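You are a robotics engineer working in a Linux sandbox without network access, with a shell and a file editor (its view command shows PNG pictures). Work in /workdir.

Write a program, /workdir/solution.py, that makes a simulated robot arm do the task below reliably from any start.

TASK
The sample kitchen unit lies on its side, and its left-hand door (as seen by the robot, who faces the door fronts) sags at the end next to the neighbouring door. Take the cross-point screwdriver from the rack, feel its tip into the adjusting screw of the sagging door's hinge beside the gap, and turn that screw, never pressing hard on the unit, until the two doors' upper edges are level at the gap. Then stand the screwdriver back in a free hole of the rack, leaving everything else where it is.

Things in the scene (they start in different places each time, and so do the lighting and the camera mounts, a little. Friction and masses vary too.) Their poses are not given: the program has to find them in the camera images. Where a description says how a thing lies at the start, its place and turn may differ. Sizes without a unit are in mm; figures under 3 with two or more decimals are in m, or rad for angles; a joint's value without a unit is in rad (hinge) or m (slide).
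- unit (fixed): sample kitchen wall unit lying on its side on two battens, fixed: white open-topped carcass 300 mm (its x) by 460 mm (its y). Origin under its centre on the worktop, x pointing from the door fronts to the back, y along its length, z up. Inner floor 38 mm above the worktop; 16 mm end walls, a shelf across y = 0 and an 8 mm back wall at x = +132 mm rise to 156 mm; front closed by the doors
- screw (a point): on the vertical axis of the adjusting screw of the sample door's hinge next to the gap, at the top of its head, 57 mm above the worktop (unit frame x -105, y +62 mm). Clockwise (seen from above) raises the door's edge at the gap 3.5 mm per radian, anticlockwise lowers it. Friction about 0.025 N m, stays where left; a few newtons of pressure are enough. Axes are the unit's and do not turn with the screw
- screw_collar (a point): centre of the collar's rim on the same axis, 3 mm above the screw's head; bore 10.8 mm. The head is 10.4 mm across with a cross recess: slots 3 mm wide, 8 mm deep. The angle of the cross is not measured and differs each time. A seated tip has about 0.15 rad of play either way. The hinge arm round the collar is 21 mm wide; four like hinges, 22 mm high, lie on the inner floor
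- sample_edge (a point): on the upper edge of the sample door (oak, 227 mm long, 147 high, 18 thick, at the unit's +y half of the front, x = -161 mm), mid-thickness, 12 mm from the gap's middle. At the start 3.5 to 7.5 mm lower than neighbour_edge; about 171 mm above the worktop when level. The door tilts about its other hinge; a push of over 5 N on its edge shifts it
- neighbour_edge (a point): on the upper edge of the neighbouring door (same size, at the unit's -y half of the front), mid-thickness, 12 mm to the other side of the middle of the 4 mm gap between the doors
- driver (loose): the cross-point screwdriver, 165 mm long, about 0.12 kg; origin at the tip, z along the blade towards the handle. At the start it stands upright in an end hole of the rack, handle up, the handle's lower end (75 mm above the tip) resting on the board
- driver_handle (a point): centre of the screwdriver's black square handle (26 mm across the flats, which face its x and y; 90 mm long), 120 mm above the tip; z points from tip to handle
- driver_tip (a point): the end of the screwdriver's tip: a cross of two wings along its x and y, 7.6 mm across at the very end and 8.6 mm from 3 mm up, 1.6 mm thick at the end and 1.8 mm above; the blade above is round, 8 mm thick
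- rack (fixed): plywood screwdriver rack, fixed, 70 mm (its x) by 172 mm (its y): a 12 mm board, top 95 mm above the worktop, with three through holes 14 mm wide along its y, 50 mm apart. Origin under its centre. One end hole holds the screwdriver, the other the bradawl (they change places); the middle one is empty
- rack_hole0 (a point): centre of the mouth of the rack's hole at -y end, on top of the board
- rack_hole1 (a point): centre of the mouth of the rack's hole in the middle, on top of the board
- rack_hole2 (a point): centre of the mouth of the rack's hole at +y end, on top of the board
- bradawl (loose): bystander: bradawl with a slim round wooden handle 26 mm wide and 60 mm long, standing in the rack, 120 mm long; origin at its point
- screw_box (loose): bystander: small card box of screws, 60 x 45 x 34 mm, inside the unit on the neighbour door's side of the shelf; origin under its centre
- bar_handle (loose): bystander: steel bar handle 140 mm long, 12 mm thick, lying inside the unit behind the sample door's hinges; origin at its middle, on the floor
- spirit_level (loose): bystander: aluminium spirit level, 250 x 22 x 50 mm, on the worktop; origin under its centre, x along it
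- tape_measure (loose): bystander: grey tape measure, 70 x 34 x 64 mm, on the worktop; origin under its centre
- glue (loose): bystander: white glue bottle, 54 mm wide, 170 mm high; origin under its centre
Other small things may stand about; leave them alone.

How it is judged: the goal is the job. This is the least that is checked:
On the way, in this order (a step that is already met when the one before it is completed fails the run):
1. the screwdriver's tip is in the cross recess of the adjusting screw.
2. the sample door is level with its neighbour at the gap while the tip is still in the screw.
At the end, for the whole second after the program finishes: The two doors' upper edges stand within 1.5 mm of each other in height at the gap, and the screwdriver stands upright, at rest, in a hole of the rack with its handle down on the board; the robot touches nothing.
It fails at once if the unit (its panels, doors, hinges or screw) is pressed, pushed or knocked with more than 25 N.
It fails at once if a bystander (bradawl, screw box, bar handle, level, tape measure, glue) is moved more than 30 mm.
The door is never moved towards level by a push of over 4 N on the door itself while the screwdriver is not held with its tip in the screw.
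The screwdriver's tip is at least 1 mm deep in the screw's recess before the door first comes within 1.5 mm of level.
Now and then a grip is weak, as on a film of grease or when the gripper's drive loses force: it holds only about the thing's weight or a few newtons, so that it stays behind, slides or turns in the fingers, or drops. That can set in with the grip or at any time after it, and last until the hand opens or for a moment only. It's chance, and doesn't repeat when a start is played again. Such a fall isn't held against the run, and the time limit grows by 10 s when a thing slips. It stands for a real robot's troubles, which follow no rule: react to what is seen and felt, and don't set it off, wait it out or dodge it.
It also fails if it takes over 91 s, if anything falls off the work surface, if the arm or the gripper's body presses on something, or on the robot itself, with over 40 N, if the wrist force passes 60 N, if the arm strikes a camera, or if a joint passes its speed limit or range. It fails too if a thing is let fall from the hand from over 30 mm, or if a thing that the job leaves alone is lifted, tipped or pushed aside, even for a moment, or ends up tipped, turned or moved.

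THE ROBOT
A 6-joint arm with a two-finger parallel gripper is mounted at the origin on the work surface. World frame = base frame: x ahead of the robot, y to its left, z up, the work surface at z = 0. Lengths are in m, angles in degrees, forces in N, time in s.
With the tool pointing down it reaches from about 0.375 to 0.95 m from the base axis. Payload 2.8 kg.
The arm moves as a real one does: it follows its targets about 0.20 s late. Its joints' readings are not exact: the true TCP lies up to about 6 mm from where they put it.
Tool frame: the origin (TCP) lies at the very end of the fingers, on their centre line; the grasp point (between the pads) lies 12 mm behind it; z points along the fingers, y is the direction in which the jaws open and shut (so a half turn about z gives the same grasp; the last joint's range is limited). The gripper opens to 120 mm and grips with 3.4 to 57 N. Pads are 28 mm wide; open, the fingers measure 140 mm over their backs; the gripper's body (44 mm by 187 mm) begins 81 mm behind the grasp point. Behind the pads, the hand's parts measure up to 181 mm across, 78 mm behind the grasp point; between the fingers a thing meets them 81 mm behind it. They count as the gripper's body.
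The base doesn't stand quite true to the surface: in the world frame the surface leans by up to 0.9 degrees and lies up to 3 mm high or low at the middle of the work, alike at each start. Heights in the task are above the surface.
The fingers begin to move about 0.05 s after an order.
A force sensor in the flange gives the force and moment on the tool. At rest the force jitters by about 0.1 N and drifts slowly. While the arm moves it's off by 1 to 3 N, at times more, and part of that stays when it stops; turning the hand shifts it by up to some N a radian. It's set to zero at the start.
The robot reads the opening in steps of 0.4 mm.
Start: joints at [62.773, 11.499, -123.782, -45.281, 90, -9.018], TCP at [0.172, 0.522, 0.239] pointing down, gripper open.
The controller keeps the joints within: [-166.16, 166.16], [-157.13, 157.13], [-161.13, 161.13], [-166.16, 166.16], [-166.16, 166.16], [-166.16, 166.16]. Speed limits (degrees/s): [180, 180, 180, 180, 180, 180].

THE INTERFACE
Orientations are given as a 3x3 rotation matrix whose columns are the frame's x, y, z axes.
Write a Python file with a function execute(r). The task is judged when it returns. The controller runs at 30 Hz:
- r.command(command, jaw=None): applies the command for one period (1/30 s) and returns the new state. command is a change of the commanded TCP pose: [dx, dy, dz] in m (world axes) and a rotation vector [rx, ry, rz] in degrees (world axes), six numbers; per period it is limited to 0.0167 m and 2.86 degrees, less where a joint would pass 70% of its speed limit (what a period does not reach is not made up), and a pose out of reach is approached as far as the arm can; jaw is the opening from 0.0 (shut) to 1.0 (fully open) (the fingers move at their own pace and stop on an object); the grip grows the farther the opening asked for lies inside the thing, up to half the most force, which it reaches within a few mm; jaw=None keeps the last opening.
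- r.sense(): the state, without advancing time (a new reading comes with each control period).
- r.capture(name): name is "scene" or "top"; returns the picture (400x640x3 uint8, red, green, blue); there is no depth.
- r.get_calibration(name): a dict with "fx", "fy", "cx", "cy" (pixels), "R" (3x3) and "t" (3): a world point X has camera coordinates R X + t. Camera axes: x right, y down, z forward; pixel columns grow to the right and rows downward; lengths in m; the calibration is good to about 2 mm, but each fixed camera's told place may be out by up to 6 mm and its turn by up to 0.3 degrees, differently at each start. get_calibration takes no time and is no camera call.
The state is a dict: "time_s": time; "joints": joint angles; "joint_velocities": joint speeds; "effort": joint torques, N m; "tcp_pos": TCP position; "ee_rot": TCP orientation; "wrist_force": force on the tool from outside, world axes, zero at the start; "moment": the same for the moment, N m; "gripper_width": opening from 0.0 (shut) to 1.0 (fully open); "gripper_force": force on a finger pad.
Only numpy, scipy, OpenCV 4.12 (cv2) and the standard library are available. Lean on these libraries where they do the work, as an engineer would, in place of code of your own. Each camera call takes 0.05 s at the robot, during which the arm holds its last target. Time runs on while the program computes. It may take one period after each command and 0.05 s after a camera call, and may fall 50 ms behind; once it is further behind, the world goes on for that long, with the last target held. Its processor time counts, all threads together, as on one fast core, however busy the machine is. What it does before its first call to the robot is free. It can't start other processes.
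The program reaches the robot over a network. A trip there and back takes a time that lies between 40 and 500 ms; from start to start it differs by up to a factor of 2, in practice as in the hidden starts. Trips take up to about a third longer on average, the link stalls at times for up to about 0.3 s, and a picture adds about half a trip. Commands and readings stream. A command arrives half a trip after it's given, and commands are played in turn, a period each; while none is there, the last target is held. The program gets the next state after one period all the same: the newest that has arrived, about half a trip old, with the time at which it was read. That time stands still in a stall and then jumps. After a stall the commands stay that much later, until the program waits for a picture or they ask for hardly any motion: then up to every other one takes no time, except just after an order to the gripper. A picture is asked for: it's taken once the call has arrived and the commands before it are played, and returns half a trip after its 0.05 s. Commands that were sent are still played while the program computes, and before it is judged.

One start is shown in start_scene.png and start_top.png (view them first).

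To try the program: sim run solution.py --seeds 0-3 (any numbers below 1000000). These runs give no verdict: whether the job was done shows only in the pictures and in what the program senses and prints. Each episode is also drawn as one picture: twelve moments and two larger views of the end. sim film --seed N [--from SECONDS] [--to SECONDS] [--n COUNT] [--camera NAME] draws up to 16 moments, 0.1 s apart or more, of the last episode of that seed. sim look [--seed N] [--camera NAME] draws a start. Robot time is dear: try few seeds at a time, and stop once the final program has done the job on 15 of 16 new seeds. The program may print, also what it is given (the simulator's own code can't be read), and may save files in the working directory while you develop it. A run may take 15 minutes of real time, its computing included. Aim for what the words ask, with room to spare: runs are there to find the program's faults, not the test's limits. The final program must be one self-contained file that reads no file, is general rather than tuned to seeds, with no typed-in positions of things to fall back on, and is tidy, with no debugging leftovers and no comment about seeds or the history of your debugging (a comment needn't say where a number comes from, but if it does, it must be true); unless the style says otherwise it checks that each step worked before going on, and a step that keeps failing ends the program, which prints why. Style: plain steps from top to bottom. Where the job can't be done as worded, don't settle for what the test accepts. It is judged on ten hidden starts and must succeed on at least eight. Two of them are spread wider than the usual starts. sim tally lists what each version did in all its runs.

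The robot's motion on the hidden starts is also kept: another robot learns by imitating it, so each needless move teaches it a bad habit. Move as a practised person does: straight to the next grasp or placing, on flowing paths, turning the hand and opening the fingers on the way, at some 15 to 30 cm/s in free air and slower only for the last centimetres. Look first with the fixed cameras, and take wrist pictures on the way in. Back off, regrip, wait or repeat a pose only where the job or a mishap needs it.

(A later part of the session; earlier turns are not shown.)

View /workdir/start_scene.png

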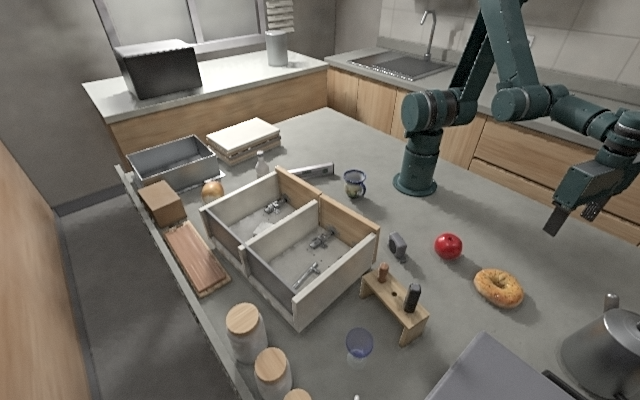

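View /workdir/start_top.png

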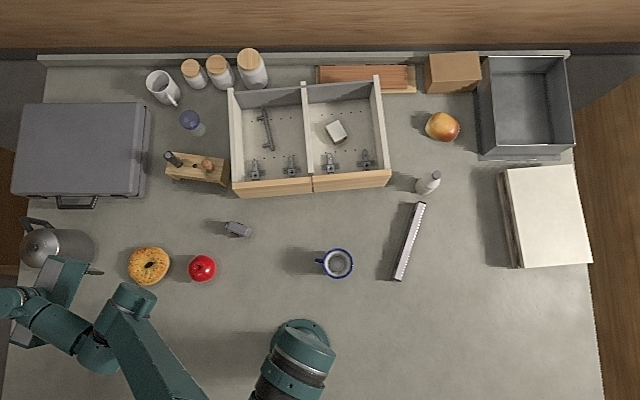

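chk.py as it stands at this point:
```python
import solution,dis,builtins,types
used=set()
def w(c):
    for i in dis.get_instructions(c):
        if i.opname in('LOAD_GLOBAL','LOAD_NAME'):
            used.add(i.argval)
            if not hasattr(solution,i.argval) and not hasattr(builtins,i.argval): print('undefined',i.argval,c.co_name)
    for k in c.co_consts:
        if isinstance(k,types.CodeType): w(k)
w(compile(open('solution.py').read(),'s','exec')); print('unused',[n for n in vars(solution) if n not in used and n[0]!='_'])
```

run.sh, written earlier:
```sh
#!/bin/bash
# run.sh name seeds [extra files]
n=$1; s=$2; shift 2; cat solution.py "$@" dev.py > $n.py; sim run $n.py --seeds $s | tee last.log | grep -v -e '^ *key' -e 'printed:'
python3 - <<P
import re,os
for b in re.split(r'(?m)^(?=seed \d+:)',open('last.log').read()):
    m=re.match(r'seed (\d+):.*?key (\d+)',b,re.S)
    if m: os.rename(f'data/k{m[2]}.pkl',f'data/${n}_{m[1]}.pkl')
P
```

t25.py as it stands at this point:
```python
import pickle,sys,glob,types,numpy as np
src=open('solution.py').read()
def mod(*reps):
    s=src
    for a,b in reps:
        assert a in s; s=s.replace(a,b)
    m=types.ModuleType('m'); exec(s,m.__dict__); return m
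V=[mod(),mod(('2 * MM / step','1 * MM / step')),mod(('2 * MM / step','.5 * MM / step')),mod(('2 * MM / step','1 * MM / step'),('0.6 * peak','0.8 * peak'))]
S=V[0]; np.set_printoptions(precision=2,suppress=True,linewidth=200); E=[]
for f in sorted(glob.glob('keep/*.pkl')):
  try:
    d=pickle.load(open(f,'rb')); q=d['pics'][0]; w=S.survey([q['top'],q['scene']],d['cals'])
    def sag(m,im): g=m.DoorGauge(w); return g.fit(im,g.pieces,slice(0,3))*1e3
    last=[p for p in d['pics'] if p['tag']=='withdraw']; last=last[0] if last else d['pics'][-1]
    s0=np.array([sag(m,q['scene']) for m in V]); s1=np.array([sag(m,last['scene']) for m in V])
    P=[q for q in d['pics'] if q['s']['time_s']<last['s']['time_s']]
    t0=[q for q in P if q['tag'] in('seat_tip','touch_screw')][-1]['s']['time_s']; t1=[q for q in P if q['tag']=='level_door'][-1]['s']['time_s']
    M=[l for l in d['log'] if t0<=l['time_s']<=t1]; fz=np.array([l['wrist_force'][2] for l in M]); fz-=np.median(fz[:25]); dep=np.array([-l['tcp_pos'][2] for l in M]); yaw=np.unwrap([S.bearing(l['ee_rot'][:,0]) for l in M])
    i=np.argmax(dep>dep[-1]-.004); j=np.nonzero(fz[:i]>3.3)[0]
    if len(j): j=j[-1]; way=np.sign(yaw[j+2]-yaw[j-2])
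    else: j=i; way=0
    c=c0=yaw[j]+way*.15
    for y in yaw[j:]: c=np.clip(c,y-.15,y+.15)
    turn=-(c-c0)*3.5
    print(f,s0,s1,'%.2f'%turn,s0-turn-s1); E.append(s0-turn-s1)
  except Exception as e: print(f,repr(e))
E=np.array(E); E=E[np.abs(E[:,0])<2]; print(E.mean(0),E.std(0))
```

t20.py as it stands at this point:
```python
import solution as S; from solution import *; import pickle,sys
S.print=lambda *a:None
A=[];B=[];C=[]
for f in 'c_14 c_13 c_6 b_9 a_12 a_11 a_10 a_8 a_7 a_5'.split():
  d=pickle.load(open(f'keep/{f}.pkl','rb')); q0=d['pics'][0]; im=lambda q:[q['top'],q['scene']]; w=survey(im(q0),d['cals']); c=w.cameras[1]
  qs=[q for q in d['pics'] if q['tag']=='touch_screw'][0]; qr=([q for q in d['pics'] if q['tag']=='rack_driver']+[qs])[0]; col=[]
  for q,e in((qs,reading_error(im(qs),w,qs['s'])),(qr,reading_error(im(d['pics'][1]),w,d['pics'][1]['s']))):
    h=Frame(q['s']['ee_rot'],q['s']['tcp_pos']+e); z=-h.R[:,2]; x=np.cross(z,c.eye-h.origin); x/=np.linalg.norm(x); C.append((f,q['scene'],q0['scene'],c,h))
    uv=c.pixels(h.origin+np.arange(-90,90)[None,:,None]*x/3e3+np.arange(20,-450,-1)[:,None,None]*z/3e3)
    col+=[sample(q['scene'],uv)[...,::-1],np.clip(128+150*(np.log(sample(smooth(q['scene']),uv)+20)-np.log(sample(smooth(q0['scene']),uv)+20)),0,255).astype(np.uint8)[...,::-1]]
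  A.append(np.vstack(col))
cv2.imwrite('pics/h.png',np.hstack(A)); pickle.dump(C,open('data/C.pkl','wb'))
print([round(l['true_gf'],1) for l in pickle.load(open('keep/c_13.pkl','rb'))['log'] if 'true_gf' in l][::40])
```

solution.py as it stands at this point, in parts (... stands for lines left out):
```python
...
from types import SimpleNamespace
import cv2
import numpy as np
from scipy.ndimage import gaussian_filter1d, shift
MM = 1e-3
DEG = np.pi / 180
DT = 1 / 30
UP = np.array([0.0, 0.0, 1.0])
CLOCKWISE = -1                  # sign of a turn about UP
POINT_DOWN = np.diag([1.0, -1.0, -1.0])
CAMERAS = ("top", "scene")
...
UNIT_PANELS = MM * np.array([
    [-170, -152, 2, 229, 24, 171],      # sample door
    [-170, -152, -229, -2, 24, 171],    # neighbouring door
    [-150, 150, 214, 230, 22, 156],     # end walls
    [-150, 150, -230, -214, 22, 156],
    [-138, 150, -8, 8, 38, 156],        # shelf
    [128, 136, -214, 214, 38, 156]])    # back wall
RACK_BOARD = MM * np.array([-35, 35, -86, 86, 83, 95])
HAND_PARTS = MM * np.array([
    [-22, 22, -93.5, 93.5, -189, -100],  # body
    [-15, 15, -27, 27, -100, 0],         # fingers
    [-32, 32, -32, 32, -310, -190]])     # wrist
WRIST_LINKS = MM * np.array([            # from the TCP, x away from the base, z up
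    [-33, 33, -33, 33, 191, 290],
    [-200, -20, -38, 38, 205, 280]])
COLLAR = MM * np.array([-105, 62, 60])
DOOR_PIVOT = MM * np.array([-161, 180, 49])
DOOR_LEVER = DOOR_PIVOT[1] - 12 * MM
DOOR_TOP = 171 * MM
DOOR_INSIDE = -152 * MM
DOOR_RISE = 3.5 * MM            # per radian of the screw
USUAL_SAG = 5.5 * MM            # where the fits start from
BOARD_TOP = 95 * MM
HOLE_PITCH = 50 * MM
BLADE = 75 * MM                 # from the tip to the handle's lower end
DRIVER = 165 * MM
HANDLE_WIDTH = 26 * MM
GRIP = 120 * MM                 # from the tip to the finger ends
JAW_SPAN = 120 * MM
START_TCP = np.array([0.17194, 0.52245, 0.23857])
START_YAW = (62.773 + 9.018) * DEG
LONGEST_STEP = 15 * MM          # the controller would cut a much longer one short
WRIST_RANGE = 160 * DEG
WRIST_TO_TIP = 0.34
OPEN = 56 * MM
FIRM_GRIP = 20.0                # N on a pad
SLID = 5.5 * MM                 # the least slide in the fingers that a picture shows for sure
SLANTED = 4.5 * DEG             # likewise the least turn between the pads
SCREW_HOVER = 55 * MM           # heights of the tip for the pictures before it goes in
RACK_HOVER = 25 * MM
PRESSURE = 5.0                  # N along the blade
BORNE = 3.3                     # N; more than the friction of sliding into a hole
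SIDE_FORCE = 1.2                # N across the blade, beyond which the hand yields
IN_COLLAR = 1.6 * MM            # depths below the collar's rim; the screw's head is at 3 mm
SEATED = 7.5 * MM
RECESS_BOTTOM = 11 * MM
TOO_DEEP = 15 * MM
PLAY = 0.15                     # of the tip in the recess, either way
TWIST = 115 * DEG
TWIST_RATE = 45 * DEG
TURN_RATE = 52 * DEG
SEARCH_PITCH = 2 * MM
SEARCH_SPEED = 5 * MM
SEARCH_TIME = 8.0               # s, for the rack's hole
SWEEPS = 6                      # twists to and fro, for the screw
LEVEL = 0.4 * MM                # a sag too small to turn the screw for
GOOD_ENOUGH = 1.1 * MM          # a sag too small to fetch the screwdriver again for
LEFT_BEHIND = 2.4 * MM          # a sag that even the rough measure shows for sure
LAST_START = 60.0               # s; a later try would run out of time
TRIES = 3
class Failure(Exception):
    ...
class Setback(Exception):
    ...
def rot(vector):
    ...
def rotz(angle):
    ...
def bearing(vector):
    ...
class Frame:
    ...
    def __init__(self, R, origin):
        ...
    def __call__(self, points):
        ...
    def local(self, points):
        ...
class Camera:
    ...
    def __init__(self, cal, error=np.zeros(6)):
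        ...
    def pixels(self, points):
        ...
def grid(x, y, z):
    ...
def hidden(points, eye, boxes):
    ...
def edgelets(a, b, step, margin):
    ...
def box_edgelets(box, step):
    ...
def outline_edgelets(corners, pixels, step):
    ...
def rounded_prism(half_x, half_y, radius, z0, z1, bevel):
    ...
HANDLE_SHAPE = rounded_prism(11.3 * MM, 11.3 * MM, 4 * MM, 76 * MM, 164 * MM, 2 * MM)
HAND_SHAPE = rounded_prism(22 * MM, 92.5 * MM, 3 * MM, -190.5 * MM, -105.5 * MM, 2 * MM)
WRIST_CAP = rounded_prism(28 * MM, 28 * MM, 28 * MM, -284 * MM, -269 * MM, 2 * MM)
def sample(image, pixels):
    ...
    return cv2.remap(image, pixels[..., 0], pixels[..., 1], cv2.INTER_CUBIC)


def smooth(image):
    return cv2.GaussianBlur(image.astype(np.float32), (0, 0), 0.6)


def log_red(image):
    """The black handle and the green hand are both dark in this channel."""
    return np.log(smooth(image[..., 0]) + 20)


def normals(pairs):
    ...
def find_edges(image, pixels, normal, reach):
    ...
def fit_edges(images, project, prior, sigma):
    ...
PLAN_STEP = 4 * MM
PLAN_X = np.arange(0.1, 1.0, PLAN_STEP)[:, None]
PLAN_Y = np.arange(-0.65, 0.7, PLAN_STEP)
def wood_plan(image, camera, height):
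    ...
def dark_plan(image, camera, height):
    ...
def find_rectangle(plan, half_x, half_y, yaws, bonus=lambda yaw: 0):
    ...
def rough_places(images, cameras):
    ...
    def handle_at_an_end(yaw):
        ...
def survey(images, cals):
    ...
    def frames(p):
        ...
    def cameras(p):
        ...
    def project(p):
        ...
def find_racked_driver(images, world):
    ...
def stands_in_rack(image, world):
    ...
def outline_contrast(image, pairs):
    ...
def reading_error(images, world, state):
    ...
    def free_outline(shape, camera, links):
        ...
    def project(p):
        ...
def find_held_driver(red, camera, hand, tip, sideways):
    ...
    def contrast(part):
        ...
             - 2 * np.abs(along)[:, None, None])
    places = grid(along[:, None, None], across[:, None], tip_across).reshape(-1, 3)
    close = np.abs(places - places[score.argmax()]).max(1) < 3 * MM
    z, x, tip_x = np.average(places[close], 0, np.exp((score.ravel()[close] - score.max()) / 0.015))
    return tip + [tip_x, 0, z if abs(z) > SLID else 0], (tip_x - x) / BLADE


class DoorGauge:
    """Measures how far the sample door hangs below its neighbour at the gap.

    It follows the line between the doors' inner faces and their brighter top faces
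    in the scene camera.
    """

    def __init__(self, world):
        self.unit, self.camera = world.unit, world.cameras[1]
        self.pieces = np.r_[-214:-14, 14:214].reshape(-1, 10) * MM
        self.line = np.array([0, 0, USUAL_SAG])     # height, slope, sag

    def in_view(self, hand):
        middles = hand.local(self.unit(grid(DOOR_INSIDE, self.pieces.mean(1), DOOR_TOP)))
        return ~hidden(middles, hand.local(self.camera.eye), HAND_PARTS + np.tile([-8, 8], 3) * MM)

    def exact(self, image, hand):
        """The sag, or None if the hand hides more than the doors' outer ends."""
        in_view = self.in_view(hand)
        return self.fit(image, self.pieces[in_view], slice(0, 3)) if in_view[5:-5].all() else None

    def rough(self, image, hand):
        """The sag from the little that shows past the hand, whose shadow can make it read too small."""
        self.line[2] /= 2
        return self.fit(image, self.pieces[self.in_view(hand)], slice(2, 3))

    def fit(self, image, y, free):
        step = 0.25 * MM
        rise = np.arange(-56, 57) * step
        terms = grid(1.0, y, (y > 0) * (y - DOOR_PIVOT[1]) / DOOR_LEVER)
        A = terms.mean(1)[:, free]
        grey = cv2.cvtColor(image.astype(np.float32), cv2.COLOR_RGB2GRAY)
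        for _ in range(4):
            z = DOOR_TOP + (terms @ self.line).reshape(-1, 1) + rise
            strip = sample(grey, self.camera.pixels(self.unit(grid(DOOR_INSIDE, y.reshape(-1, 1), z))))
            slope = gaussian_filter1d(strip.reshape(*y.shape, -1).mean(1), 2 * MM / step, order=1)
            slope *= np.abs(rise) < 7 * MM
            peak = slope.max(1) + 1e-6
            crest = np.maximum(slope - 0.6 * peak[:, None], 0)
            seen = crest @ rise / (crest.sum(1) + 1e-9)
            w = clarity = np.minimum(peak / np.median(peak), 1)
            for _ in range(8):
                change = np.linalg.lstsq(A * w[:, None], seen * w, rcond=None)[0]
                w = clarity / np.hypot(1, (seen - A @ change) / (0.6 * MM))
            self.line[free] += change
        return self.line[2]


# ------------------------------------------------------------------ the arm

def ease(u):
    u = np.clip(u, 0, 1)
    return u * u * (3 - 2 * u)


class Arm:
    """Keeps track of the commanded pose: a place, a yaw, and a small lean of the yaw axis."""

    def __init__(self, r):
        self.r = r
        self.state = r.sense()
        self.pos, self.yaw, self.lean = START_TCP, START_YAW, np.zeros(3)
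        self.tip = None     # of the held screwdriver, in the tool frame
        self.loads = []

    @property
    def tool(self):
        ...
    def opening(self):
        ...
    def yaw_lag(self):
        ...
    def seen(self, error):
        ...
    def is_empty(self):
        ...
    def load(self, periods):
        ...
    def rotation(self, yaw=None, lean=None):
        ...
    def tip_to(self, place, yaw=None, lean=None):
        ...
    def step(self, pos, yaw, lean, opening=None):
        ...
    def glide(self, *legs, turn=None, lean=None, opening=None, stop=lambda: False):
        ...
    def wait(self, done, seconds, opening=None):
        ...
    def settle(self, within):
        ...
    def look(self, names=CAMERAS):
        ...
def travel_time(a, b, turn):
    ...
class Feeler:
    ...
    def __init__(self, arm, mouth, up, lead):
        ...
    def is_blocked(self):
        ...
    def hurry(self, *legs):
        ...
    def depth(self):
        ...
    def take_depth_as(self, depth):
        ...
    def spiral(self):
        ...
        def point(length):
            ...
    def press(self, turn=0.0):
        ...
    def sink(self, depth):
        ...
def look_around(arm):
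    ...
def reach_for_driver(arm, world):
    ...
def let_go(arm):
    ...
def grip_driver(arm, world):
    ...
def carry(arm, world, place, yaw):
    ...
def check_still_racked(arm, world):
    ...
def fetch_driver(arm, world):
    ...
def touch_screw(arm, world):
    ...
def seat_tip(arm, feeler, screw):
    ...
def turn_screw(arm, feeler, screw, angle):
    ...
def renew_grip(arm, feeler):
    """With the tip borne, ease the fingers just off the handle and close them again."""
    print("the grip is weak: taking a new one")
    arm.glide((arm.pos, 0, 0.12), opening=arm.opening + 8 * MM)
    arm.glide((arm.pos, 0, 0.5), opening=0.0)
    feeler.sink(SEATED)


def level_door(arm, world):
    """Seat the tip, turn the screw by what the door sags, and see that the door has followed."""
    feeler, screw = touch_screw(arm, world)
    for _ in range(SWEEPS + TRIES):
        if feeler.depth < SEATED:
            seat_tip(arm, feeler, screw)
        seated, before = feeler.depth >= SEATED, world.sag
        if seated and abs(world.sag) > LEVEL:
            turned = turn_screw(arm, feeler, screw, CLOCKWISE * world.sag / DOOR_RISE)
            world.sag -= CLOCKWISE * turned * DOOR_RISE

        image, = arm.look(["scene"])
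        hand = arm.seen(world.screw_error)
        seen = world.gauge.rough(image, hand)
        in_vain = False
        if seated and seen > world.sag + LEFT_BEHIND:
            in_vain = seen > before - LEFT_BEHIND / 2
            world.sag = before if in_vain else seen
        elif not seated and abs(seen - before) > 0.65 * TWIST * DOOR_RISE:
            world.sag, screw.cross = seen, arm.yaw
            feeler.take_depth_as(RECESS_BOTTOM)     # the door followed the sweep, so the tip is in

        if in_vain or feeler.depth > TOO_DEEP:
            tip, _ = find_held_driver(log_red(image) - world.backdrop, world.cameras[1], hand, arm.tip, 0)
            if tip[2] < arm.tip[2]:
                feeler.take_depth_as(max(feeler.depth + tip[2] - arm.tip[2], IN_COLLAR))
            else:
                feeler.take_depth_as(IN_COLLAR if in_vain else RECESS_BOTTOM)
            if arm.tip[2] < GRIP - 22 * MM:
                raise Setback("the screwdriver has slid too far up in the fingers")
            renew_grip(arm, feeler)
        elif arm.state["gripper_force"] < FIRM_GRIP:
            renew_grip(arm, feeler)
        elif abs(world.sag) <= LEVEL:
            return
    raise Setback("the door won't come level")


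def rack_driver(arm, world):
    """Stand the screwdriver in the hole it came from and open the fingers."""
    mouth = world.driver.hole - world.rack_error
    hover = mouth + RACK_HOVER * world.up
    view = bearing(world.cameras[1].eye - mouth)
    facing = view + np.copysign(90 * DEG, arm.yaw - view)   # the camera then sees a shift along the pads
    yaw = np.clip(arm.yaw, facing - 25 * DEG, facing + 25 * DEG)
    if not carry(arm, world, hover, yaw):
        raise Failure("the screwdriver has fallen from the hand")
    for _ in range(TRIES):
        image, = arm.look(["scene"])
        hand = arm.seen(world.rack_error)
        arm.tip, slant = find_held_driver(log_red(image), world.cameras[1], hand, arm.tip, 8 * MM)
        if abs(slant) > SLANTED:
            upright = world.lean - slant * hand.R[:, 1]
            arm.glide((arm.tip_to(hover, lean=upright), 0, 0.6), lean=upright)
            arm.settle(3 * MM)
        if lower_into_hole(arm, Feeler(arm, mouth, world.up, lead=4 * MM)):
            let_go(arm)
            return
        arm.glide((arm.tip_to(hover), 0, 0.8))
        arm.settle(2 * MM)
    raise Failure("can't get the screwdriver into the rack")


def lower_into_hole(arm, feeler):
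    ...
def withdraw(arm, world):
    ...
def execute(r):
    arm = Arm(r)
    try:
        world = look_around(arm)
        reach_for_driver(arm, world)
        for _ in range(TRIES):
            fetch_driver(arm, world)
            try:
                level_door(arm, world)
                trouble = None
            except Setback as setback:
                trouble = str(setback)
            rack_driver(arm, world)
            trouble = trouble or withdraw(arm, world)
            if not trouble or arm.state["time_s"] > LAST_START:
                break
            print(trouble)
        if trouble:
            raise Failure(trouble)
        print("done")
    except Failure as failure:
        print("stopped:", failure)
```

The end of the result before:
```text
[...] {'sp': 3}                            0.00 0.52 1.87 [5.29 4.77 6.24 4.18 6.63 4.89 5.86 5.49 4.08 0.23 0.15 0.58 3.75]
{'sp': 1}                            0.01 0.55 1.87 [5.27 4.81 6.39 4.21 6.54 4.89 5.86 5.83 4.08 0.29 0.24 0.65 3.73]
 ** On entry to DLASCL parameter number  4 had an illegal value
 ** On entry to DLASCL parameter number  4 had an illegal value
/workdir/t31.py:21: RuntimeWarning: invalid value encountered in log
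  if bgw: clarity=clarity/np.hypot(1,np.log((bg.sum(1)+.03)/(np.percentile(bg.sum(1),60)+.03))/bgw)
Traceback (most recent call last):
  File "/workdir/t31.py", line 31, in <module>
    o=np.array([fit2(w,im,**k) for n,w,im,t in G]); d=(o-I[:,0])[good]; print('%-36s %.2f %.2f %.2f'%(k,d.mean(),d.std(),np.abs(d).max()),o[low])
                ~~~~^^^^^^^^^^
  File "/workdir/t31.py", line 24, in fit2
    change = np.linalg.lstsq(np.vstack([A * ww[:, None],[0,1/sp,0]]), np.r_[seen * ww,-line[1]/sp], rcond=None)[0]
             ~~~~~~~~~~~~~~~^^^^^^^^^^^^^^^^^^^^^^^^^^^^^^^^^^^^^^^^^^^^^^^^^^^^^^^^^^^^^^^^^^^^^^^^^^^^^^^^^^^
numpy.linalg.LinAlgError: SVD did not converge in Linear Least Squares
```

```bash
cd /workdir && cp solution.py keep/solution_v20.py && cp solution_dbg.py keep/solution_dbg_v20.py && python3 - <<'E'
s=open('solution_dbg.py').read()
a=s.index('class DoorGauge:'); b=s.index('# ------------------------------------------------------------------ the arm')
s=s[:a]+'''class DoorGauge:
    """Measures how far the sample door hangs below its neighbour at the gap.

    It follows both edges of the doors' top faces in the scene camera: the inner one by
    brightness, the outer one by the wood's colour. The inner edge is the finer measure,
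    but it fades in flat light or in shadow, and the outer one then counts for more.
    """

    def __init__(self, world):
        self.unit, self.camera = world.unit, world.cameras[1]
        self.pieces = np.r_[-214:-14, 14:214].reshape(-1, 10) * MM
        self.inner = np.array([0, 0, USUAL_SAG])    # height, slope, sag
        self.outer = self.inner.copy()

    def in_view(self, hand):
        eye, parts = hand.local(self.camera.eye), HAND_PARTS + np.tile([-8, 8], 3) * MM
        return ~np.any([hidden(hand.local(self.unit(grid(x, self.pieces.mean(1), DOOR_TOP))), eye, parts)
                        for x in (DOOR_INSIDE, DOOR_FRONT)], 0)

    def exact(self, image, hand):
        """The sag, or None if the hand hides more than the doors' outer ends."""
        in_view = self.in_view(hand)
        return self.measure(image, self.pieces[in_view], slice(0, 3)) if in_view[5:-5].all() else None

    def rough(self, image, hand):
        """The sag from the little that shows past the hand, whose shadow can make it read too small."""
        self.inner[2] /= 2
        self.outer[2] /= 2
        return self.measure(image, self.pieces[self.in_view(hand)], slice(2, 3))

    def measure(self, image, y, free):
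        image = image.astype(np.float32)
        red, _, blue = cv2.split(image ** 2)        # about linear in the light
        contrast = self.fit(self.inner, cv2.cvtColor(image, cv2.COLOR_RGB2GRAY), DOOR_INSIDE, y, free)
        self.fit(self.outer, blue - red, DOOR_FRONT, y, free)
        return np.average([self.inner[2], self.outer[2]], weights=[(contrast / FAINT_EDGE) ** 4, 1])

    def fit(self, line, channel, x, y, free):
        """Move the line onto the edge where the channel rises. Returns the edge's contrast."""
        step = 0.25 * MM
        rise = np.arange(-56, 57) * step
        terms = grid(1.0, y, (y > 0) * (y - DOOR_PIVOT[1]) / DOOR_LEVER)
        A = terms.mean(1)[:, free]
        for _ in range(4):
            z = DOOR_TOP + (terms @ line).reshape(-1, 1) + rise
            strip = sample(channel, self.camera.pixels(self.unit(grid(x, y.reshape(-1, 1), z))))
            slope = gaussian_filter1d(strip.reshape(*y.shape, -1).mean(1), 2 * MM / step, order=1)
            slope *= np.abs(rise) < 7 * MM
            peak = slope.max(1) + 1e-6
            crest = np.maximum(slope - 0.6 * peak[:, None], 0)
            seen = crest @ rise / (crest.sum(1) + 1e-9)
            w = clarity = np.minimum(peak / np.median(peak), 1)
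            for _ in range(8):
                change = np.linalg.lstsq(A * w[:, None], seen * w, rcond=None)[0]
                w = clarity / np.hypot(1, (seen - A @ change) / MM)
            line[free] += change
        return np.percentile(peak, 25) / step


'''+s[b:]
s=s.replace("DOOR_INSIDE = -152 * MM\n","DOOR_INSIDE = -152 * MM\nDOOR_FRONT = -170 * MM\n")
s=s.replace("BOARD_TOP = 95 * MM\n","FAINT_EDGE = 3.8 / MM           # grey levels per m; the doors' two edges then count alike\nBOARD_TOP = 95 * MM\n")
open('solution_dbg.py','w').write(s)
E
grep -v '#DBG' solution_dbg.py > solution.py; python3 chk.py
cat > t32.py <<'E'
import pickle,glob,types,numpy as np,time
import solution as N
O=types.ModuleType('o'); exec(open('keep/solution_v20.py').read(),O.__dict__)
f2=lambda v:' None' if v is None else '%5.2f'%(v*1e3)
for f in sorted(glob.glob('keep/*.pkl')):
    d=pickle.load(open(f,'rb')); P=d['pics']; q=P[0]; w=N.survey([q['top'],q['scene']],d['cals']); o=''
    two=[p for p in P[1:] if 'top' in p]
    if len(two)<2: continue
    e=[N.reading_error([p['top'],p['scene']],w,p['s']) for p in two[:2]]
    H=lambda p,e:N.Frame(p['s']['ee_rot'],p['s']['tcp_pos']+e)
    L=[p for p in P if p['tag']=='level_door']
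    for m in (O,N):
        g=m.DoorGauge(w); t=time.process_time(); a=g.exact(q['scene'],H(q,0)); t=time.process_time()-t; b=g.rough(L[-1]['scene'],H(L[-1],e[1])) if L else None; c=g.exact(P[-1]['scene'],H(P[-1],e[0]))
        o+='  | '+' '.join(map(f2,(a,b,c)))
    print('%-16s'%f,o,'%.3f'%t)
E
python3 t32.py
```

```text
unused ['execute']
keep/a_1.pkl       |  5.65  0.44  0.53  |  5.52  0.30  0.50 0.046
keep/a_10.pkl      |  5.15 -0.13 -0.52  |  5.16 -0.06 -0.52 0.036
keep/a_11.pkl      |  6.52 -0.38 -0.40  |  6.52 -0.39 -0.40 0.059
keep/a_12.pkl      |  5.27  0.26  None  |  5.30  0.29  None 0.065
keep/a_2.pkl       |  5.63 -0.38 -0.53  |  5.67 -0.42 -0.54 0.054
keep/a_3.pkl       |  6.50 -0.34 -0.20  |  6.50 -0.51 -0.19 0.057
keep/a_4.pkl       |  4.75  0.15  0.39  |  4.74  0.13  0.38 0.049
keep/a_5.pkl       |  6.82  0.33 -0.04  |  6.83  0.35 -0.01 0.056
keep/a_6.pkl       |  3.67  0.24  0.58  |  3.64  2.51  0.86 0.062
keep/a_7.pkl       |  5.75 -0.26  0.18  |  5.78 -0.21  0.22 0.058
keep/a_8.pkl       |  4.42 -0.43  0.09  |  4.41 -0.45  0.07 0.050
keep/a_9.pkl       |  5.61 -1.18  0.99  |  5.61 -1.17  1.01 0.050
keep/b_9.pkl       |  5.61 -0.28 -0.59  |  5.61 -0.52 -0.57 0.049
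keep/c_13.pkl      |  6.68  0.16 -0.65  |  6.71  0.18 -0.63 0.053
keep/c_14.pkl      |  5.24  None  None  |  5.26  None  None 0.071
keep/c_6.pkl       |  3.67 -1.03 -0.35  |  3.64 -1.43 -0.07 0.058
keep/d_14.pkl      |  5.24  0.01 -0.46  |  5.26  0.16 -0.40 0.052
keep/d_15.pkl      |  4.99  0.88  1.64  |  4.96  0.29  1.61 0.064
keep/d_16.pkl      |  4.79  0.42 -0.06  |  4.78  0.40 -0.08 0.062
keep/d_17.pkl      |  6.60  0.05  None  |  6.50 -0.52  None 0.063
keep/e_15.pkl      |  4.99 -2.31 -0.54  |  4.96 -8.04 -0.57 0.052
keep/e_20.pkl      |  5.45 -0.40 -0.57  |  5.45 -0.40 -0.58 0.052
keep/e_21.pkl      |  5.51  0.30 -0.09  |  5.50  0.06 -0.10 0.047
keep/e_22.pkl      |  5.58  1.81  1.77  |  5.60  1.74  1.86 0.053
keep/e_23.pkl      |  5.30  0.19  0.21  |  5.33 -2.47  0.28 0.062
keep/e_24.pkl      |  5.50 -0.65 -0.21  |  5.47 -0.62 -0.21 0.060
keep/f_100.pkl     |  3.47 -1.06 -0.78  |  4.45 -18.18 -0.90 0.058
keep/f_22.pkl      |  5.58 -2.91 -0.86  |  5.60 -2.50 -0.42 0.053
keep/f_55.pkl      |  5.81 -0.01  0.10  |  5.80 -0.10  0.10 0.053
keep/g_119.pkl     |  1.80 -2.47  0.67  |  4.62  3.95  2.94 0.057
```

```bash
cd /workdir && python3 - <<'E'
s=open('solution_dbg.py').read()
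a=s.index('        self.inner = np.array([0, 0, USUAL_SAG])'); b=s.index('    def fit(self, line')
s=s[:a]+'''        self.inner = np.array([0, 0, USUAL_SAG])    # a line's height, slope and sag

    def in_view(self, hand, x):
        middles = hand.local(self.unit(grid(x, self.pieces.mean(1), DOOR_TOP)))
        return ~hidden(middles, hand.local(self.camera.eye), HAND_PARTS + np.tile([-8, 8], 3) * MM)

    def exact(self, image, hand):
        """The sag, or None if the hand hides more than the doors' far ends."""
        in_view = self.in_view(hand, DOOR_INSIDE) & self.in_view(hand, DOOR_FRONT)
        if not in_view[5:-5].all():
            return None
        y = self.pieces[in_view]
        contrast = self.fit(self.inner, grey(image), DOOR_INSIDE, y)
        red, _, blue = cv2.split(image.astype(np.float32) ** 2)     # about linear in the light
        outer = np.array([0, 0, self.inner[2]])
        self.fit(outer, blue - red, DOOR_FRONT, y)
        return np.average([self.inner[2], outer[2]], weights=[(contrast / FAINT_EDGE) ** 4, 1])

    def rough(self, image, hand):
        """The sag from what shows of the inner edge past the hand, whose shadow can make it read too small."""
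        self.inner[2] /= 2
        y = self.pieces[self.in_view(hand, DOOR_INSIDE)]
        self.fit(self.inner, grey(image), DOOR_INSIDE, y, free=slice(2, 3))
        return self.inner[2]

'''+s[b:]
s=s.replace('def fit(self, line, channel, x, y, free):','def fit(self, line, channel, x, y, free=slice(0, 3)):').replace('in flat light or in shadow, and','in flat light, and')
s=s.replace('def log_red(image):','def grey(image):\n    return cv2.cvtColor(image.astype(np.float32), cv2.COLOR_RGB2GRAY)\n\n\ndef log_red(image):')
open('solution_dbg.py','w').write(s)
E
grep -v '#DBG' solution_dbg.py > solution.py; python3 chk.py; python3 t32.py; ./run.sh f3t 119,40,100 f3.py | grep -e seed -e sag -e apart -e done -e stopped -e peaks -e hides -e level
```

```text
unused ['execute']
keep/a_1.pkl       |  5.65  0.44  0.53  |  5.52  0.37  0.50 0.055
keep/a_10.pkl      |  5.15 -0.13 -0.52  |  5.16 -0.11 -0.52 0.049
keep/a_11.pkl      |  6.52 -0.38 -0.40  |  6.53 -0.40 -0.40 0.041
keep/a_12.pkl      |  5.27  0.26  None  |  5.30  0.26  None 0.058
keep/a_2.pkl       |  5.63 -0.38 -0.53  |  5.67 -0.38 -0.54 0.051
keep/a_3.pkl       |  6.50 -0.34 -0.20  |  6.50 -0.35 -0.19 0.049
keep/a_4.pkl       |  4.75  0.15  0.39  |  4.74  0.15  0.38 0.050
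keep/a_5.pkl       |  6.82  0.33 -0.04  |  6.83  0.34 -0.01 0.042
keep/a_6.pkl       |  3.67  0.24  0.58  |  3.64  0.22  0.86 0.056
keep/a_7.pkl       |  5.75 -0.26  0.18  |  5.78 -0.26  0.22 0.052
keep/a_8.pkl       |  4.42 -0.43  0.09  |  4.41 -0.42  0.07 0.046
keep/a_9.pkl       |  5.61 -1.18  0.99  |  5.61 -1.18  1.01 0.059
keep/b_9.pkl       |  5.61 -0.28 -0.59  |  5.61 -0.27 -0.57 0.054
keep/c_13.pkl      |  6.68  0.16 -0.65  |  6.71  0.19 -0.62 0.042
keep/c_14.pkl      |  5.24  None  None  |  5.26  None  None 0.055
keep/c_6.pkl       |  3.67 -1.03 -0.35  |  3.64 -1.07 -0.07 0.050
keep/d_14.pkl      |  5.24  0.01 -0.46  |  5.26  0.06 -0.40 0.058
keep/d_15.pkl      |  4.99  0.88  1.64  |  4.96  0.88  1.61 0.050
keep/d_16.pkl      |  4.79  0.42 -0.06  |  4.78  0.41 -0.08 0.054
keep/d_17.pkl      |  6.60  0.05  None  |  6.50  0.05  None 0.059
keep/e_15.pkl      |  4.99 -2.31 -0.54  |  4.96 -2.49 -0.57 0.055
keep/e_20.pkl      |  5.45 -0.40 -0.57  |  5.45 -0.40 -0.58 0.052
keep/e_21.pkl      |  5.51  0.30 -0.09  |  5.50  0.26 -0.10 0.045
keep/e_22.pkl      |  5.58  1.81  1.77  |  5.60  1.74  1.86 0.054
keep/e_23.pkl      |  5.30  0.19  0.21  |  5.33  0.16  0.29 0.054
keep/e_24.pkl      |  5.50 -0.65 -0.21  |  5.47 -0.63 -0.21 0.052
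keep/f_100.pkl     |  3.47 -1.06 -0.78  |  4.42 -0.83  0.23 0.048
keep/f_22.pkl      |  5.58 -2.91 -0.86  |  5.60 -2.90 -0.42 0.037
keep/f_55.pkl      |  5.81 -0.01  0.10  |  5.80 -0.01  0.10 0.049
keep/g_119.pkl     |  1.80 -2.47  0.67  |  4.62 -2.00  2.94 0.058
seed 119: ran (37.97 s, 0.85 s of it while the program computed)
  peaks (forces smoothed over 0.04 s; joint_speed as a share of its limit): {'wrist_N': 11.97, 'joint_speed': 0.39}
    the door sags 4.6 mm
    t 16.0 sag 0.00 seen -10.59 [  0.47  -1.   -10.47] yaw -9 push 7.4 gf 28.5
    touch sag -0.18 [np.float64(1.715198634773925), np.float64(1.8979221894526412)]
    the doors' edges are 0.0 mm apart
    done
seed 40: ran (47.75 s, 0.86 s of it while the program computed)
  peaks (forces smoothed over 0.04 s; joint_speed as a share of its limit): {'wrist_N': 15.34, 'joint_speed': 0.51}
    the door sags 5.7 mm
    t 19.2 sag 2.60 seen 0.85 [ -0.23   0.13 -15.02] yaw 9 push 3.8 gf 28.5
    t 21.4 sag -0.00 seen -1.18 [  0.15  -2.42 -11.87] yaw -34 push 7.9 gf 28.0
    touch sag -0.44 [np.float64(1.8380750224595823), np.float64(2.2785865549112025)]
    the doors' edges are 0.5 mm apart
    done
seed 100: ran (38.27 s, 0.92 s of it while the program computed)
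  peaks (forces smoothed over 0.04 s; joint_speed as a share of its limit): {'wrist_N': 7.42, 'joint_speed': 0.37}
    the door sags 4.4 mm
    t 16.4 sag -0.00 seen -1.58 [ -1.31  -0.11 -11.68] yaw -23 push 5.3 gf 28.4
    touch sag -0.37 [np.float64(2.4121208148734645), np.float64(2.7804575032867707)]
    the doors' edges are 0.2 mm apart
    done
seed 40 drawn, picture: /workdir/pics/film_114_40.png
seed 100 drawn, picture: /workdir/pics/film_114_100.png
seed 119 drawn, picture: /workdir/pics/film_114_119.png
```

```bash
cd /workdir && for s in 119 40 100; do cp data/f3t_$s.pkl keep/h_$s.pkl; done; python3 - <<'E'
s=open('solution_dbg.py').read()
def rep(a,b):
    global s
    assert s.count(a)==1,a; s=s.replace(a,b)
rep("        self.inner = np.array([0, 0, USUAL_SAG])    # a line's height, slope and sag\n","        self.inner, self.outer = np.zeros((2, 3))   # each line's height, slope and sag\n        self.contrast = 0.0                         # of the inner edge\n")
rep("        contrast = self.fit(self.inner","        self.contrast = self.fit(self.inner")
rep("        outer = np.array([0, 0, self.inner[2]])\n        self.fit(outer,","        self.fit(self.outer,")
rep("self.inner[2], outer[2]], weights=[(contrast /","self.inner[2], self.outer[2]], weights=[(self.contrast /")
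rep("        self.inner[2] /= 2\n","")
rep("        A = terms.mean(1)[:, free]\n","        A = terms.mean(1)[:, free]\n        line[2] = USUAL_SAG / 2\n")
rep("seen = world.gauge.rough(image, hand)\n","seen = world.gauge.rough(image, hand) if world.gauge.contrast > FAINT_EDGE else world.sag\n")
open('solution_dbg.py','w').write(s)
E
grep -v '#DBG' solution_dbg.py > solution.py; python3 chk.py; python3 t32.py | tail -22
python3 - <<'E'
import pickle,numpy as np
from solution import *
G=pickle.load(open('/workdir/data/G.pkl','rb')); far=Frame(POINT_DOWN,np.array([0,-2.,1]))
print([(n,round(float(DoorGauge(w).exact(im,far))*1e3,1)) for n,w,im,t in G[:50]])
E
```

```text
unused ['execute']
keep/a_9.pkl       |  5.61 -1.18  0.99  |  5.61 -1.18  1.01 0.051
keep/b_9.pkl       |  5.61 -0.28 -0.59  |  5.61 -0.28 -0.57 0.062
keep/c_13.pkl      |  6.68  0.16 -0.65  |  6.71  0.19 -0.62 0.052
keep/c_14.pkl      |  5.24  None  None  |  5.26  None  None 0.062
keep/c_6.pkl       |  3.67 -1.03 -0.35  |  3.64 -1.07 -0.07 0.051
keep/d_14.pkl      |  5.24  0.01 -0.46  |  5.26  0.06 -0.41 0.052
keep/d_15.pkl      |  4.99  0.88  1.64  |  4.96  0.88  1.61 0.038
keep/d_16.pkl      |  4.79  0.42 -0.06  |  4.78  0.41 -0.08 0.055
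keep/d_17.pkl      |  6.60  0.05  None  |  6.50  0.05  None 0.053
keep/e_15.pkl      |  4.99 -2.31 -0.54  |  4.96 -2.49 -0.57 0.052
keep/e_20.pkl      |  5.45 -0.40 -0.57  |  5.44 -0.39 -0.58 0.052
keep/e_21.pkl      |  5.51  0.30 -0.09  |  5.50  0.26 -0.10 0.050
keep/e_22.pkl      |  5.58  1.81  1.77  |  5.60  1.74  1.86 0.043
keep/e_23.pkl      |  5.30  0.19  0.21  |  5.33  0.15  0.30 0.040
keep/e_24.pkl      |  5.50 -0.65 -0.21  |  5.47 -0.63 -0.21 0.052
keep/f_100.pkl     |  3.47 -1.06 -0.78  |  4.41 -0.83  0.25 0.053
keep/f_22.pkl      |  5.58 -2.91 -0.86  |  5.60 -2.90 -0.42 0.041
keep/f_55.pkl      |  5.81 -0.01  0.10  |  5.80 -0.01  0.10 0.051
keep/g_119.pkl     |  1.80 -2.47  0.67  |  4.62 -1.99  2.94 0.055
keep/h_100.pkl     |  3.47 -1.89 -0.83  |  4.41 -1.59 -0.16 0.054
keep/h_119.pkl     |  1.80 -12.61 -1.99  |  4.62 -10.57  0.01 0.058
keep/h_40.pkl      |  4.35 -0.75 -1.61  |  5.72 -1.18 -0.48 0.051
[('s0', 5.4), ('s1', 5.4), ('s2', 5.6), ('s3', 6.6), ('s4', 4.8), ('s5', 6.8), ('s6', 3.8), ('s7', 5.8), ('s8', 4.5), ('s9', 5.7), ('s10', 5.2), ('s11', 6.5), ('s12', 5.4), ('s13', 6.8), ('s14', 5.2), ('s15', 4.8), ('s16', 4.8), ('s17', 6.3), ('s30', 5.2), ('s31', 4.7), ('s32', 5.3), ('s33', 5.0), ('s34', 4.8), ('s35', 6.3), ('s36', 5.1), ('s37', 5.5), ('s38', 3.6), ('s39', 5.4), ('s40', 5.7), ('s41', 4.4), ('s42', 6.9), ('s43', 5.2), ('s44', 6.6), ('s45', 5.9), ('s46', 4.0), ('s47', 3.7), ('s48', 5.2), ('s49', 4.5), ('s50', 6.2), ('s51', 4.5), ('s52', 5.5), ('s53', 3.8), ('s54', 4.6), ('s55', 5.8), ('s56', 5.2), ('s57', 5.1), ('s58', 4.2), ('s59', 5.8), ('s100', 4.3), ('s119', 4.6)]
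```

```bash
cd /workdir && sim run solution.py --seeds 200-203 | grep -v -e drawn -e printed; sim run solution.py --seeds 204-207 | grep -v -e printed
```

```text
seed 200: ran (26.43 s, 0.78 s of it while the program computed)
  peaks (forces smoothed over 0.04 s; joint_speed as a share of its limit): {'wrist_N': 10.92, 'joint_speed': 0.38}
    the door sags 5.4 mm
    the doors' edges are 0.3 mm apart
    done
seed 201: ran (27.21 s, 0.82 s of it while the program computed)
  peaks (forces smoothed over 0.04 s; joint_speed as a share of its limit): {'wrist_N': 13.52, 'joint_speed': 0.47}
    the door sags 4.8 mm
    the doors' edges are 0.4 mm apart
    done
seed 202: ran (26.62 s, 0.75 s of it while the program computed)
  peaks (forces smoothed over 0.04 s; joint_speed as a share of its limit): {'wrist_N': 11.79, 'joint_speed': 0.4}
    the door sags 6.2 mm
    the doors' edges are 0.3 mm apart
    done
seed 203: ran (53.23 s, 0.88 s of it while the program computed)
  peaks (forces smoothed over 0.04 s; joint_speed as a share of its limit): {'wrist_N': 12.4, 'joint_speed': 0.43}
    the door sags 5.9 mm
    stopped: can't get the screwdriver into the rack
4 run
seed 204: ran (26.84 s, 0.78 s of it while the program computed)
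  peaks (forces smoothed over 0.04 s; joint_speed as a share of its limit): {'wrist_N': 12.91, 'joint_speed': 0.46}
    the door sags 6.3 mm
    the doors' edges are 0.0 mm apart
    done
seed 205: ran (28.26 s, 0.76 s of it while the program computed)
  peaks (forces smoothed over 0.04 s; joint_speed as a share of its limit): {'wrist_N': 15.56, 'joint_speed': 0.37}
    the door sags 5.0 mm
    the doors' edges are 0.0 mm apart
    done
seed 206: ran (26.64 s, 0.85 s of it while the program computed)
  peaks (forces smoothed over 0.04 s; joint_speed as a share of its limit): {'wrist_N': 16.6, 'joint_speed': 0.46}
    the door sags 4.2 mm
    the doors' edges are 0.1 mm apart
    done
seed 207: ran (26.6 s, 0.82 s of it while the program computed)
  peaks (forces smoothed over 0.04 s; joint_speed as a share of its limit): {'wrist_N': 9.73, 'joint_speed': 0.37}
    the door sags 4.7 mm
    the doors' edges are 0.2 mm apart
    done
seed 204 drawn, picture: /workdir/pics/film_122_204.png
seed 205 drawn, picture: /workdir/pics/film_122_205.png
seed 206 drawn, picture: /workdir/pics/film_122_206.png
seed 207 drawn, picture: /workdir/pics/film_122_207.png
4 run
```

```bash
cd /workdir && cp $(ls -t pics/film_*_203.png | head -1) o1.png; sim film --seed 203 --from 8 --to 26 --n 16 --camera scene; cp $(ls -t pics/* | head -1) o2.png
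```

View /workdir/o1.png

View /workdir/o2.png

```text
picture: /workdir/pics/part_1_203.png
```

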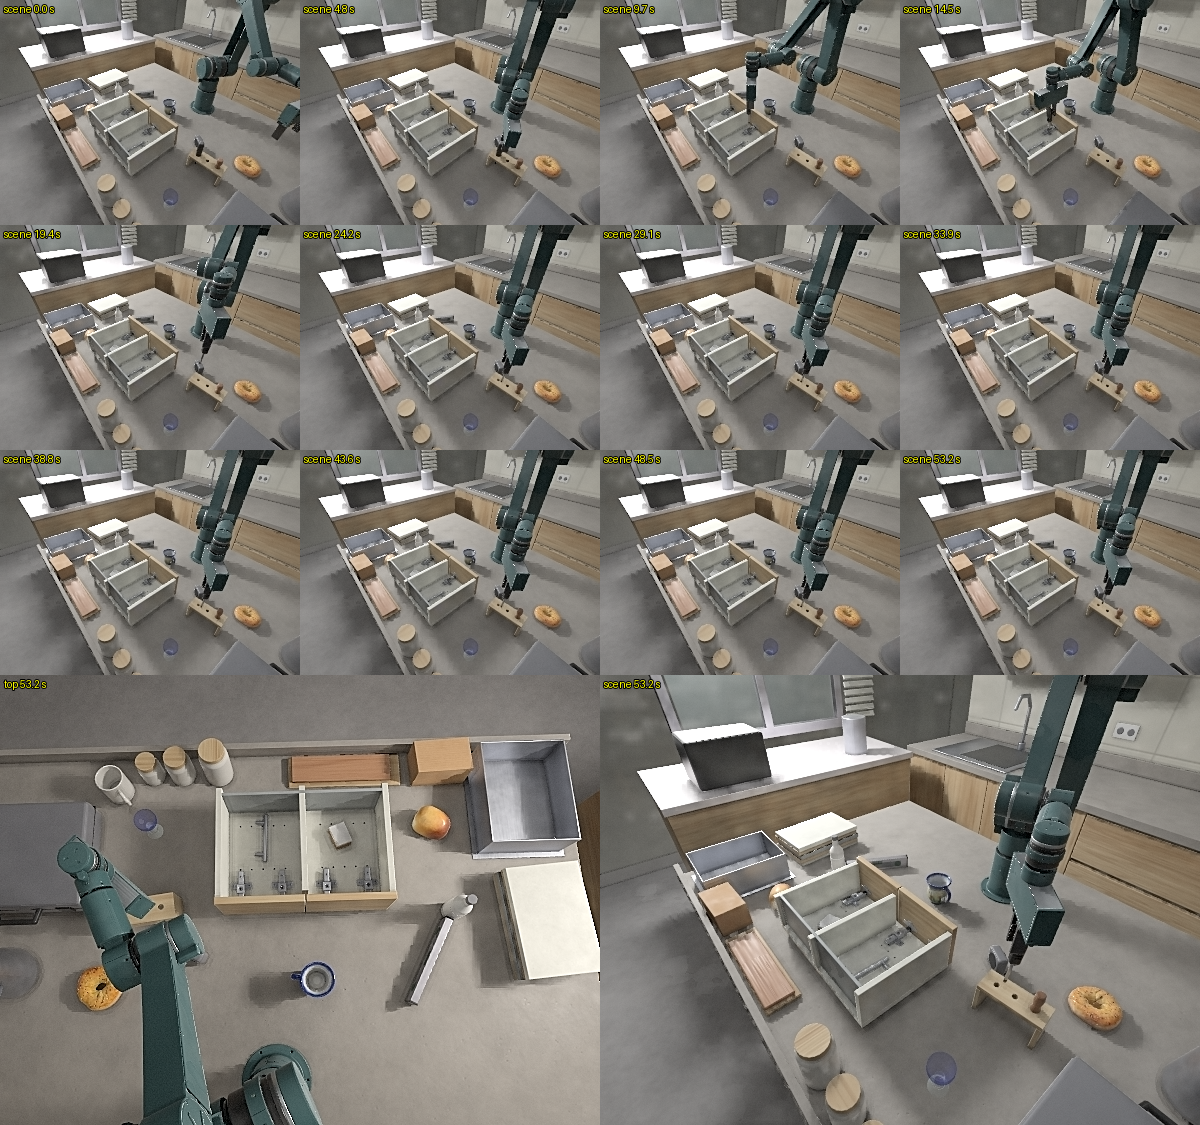

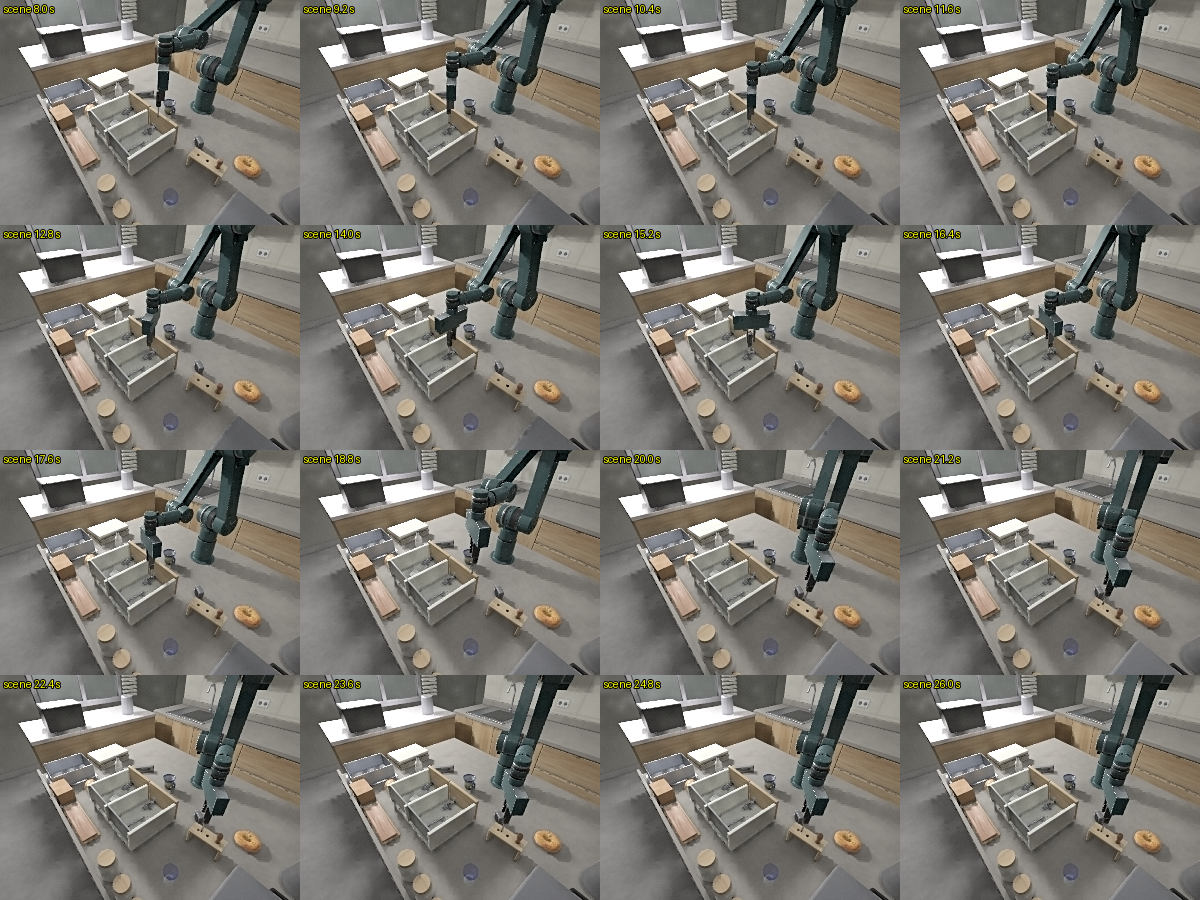

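```bash
cd /workdir && ./run.sh v 203; cp data/v_203.pkl keep/i_203.pkl; cat > t33.py <<'E'
import pickle,glob,numpy as np,cv2,sys
from solution import *
rows=[]
for f in sys.argv[1:]:
    d=pickle.load(open(f'keep/{f}.pkl','rb')); P=d['pics']; q=P[0]; w=survey([q['top'],q['scene']],d['cals'])
    two=[p for p in P[1:] if 'top' in p]; e=reading_error([two[0]['top'],two[0]['scene']],w,two[0]['s'])
    p=[p for p in P if p['tag']=='rack_driver'][0]; h=Frame(p['s']['ee_rot'],p['s']['tcp_pos']+e); c=w.cameras[1].pixels(h(GRIP*UP)); x,y=c.astype(int)
    b=[p for p in P if p['tag']=='level_door'][-1]['scene']
    df=np.repeat(np.clip(128+150*(log_red(p['scene'])-log_red(b)),0,255).astype(np.uint8)[...,None],3,2)
    r=[cv2.resize(i[y-40:y+20,x-30:x+30],None,fx=6,fy=6,interpolation=cv2.INTER_CUBIC) for i in(p['scene'],b,df)]
    cv2.circle(r[0],tuple(((c-[x-30,y-40]+.5)*6).astype(int).tolist()),3,(255,0,0)); rows.append(np.hstack(r))
cv2.imwrite('o.png',np.vstack(rows)[...,::-1])
E
python3 t33.py i_203 h_40 h_119
```

View /workdir/o.png

```text
seed 203: ran (54.0 s, 0.92 s of it while the program computed)
  peaks (forces smoothed over 0.04 s; joint_speed as a share of its limit): {'wrist_N': 11.08, 'joint_speed': 0.43}
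    survey [ 0.62 -0.08 -0.  ] [0.46 0.36 0.  ] match 0.79 score 0.35
    the door sags 5.9 mm
       hand [ 6.64 -2.18 -0.28  4.45] 0.60
    grip t 5.6 width 27.3 force 27.7
       hand [ 7.77 -0.45  3.47  0.21] 0.62
       held z -8.0 x -3.0 tipx -3.0 score 0.08 tip 0.00
    touch t 11.7 [ 1.51 -0.68 -0.  ]
    drop t 13.0 [-0.83 -1.17 -4.85] yaw -36 cross -29 way -1 searched 4.0
    drop t 13.8 [ 0.55 -1.64 -7.64] yaw -57 cross -50 way -1 searched 4.0
    t 16.4 sag 0.00 seen 0.87 [  3.61 -10.74 -11.78] yaw -17 push 4.1 gf 28.6
       held z -4.9 x -10.2 tipx -4.5 score 0.56 tip 0.25
       held z -4.7 x -10.2 tipx -3.7 score 0.51 tip 0.21
       held z -5.0 x -10.8 tipx -4.7 score 0.47 tip 0.25
    stopped: can't get the screwdriver into the rack
seed 203 drawn, picture: /workdir/pics/film_123_203.png
1 run
```

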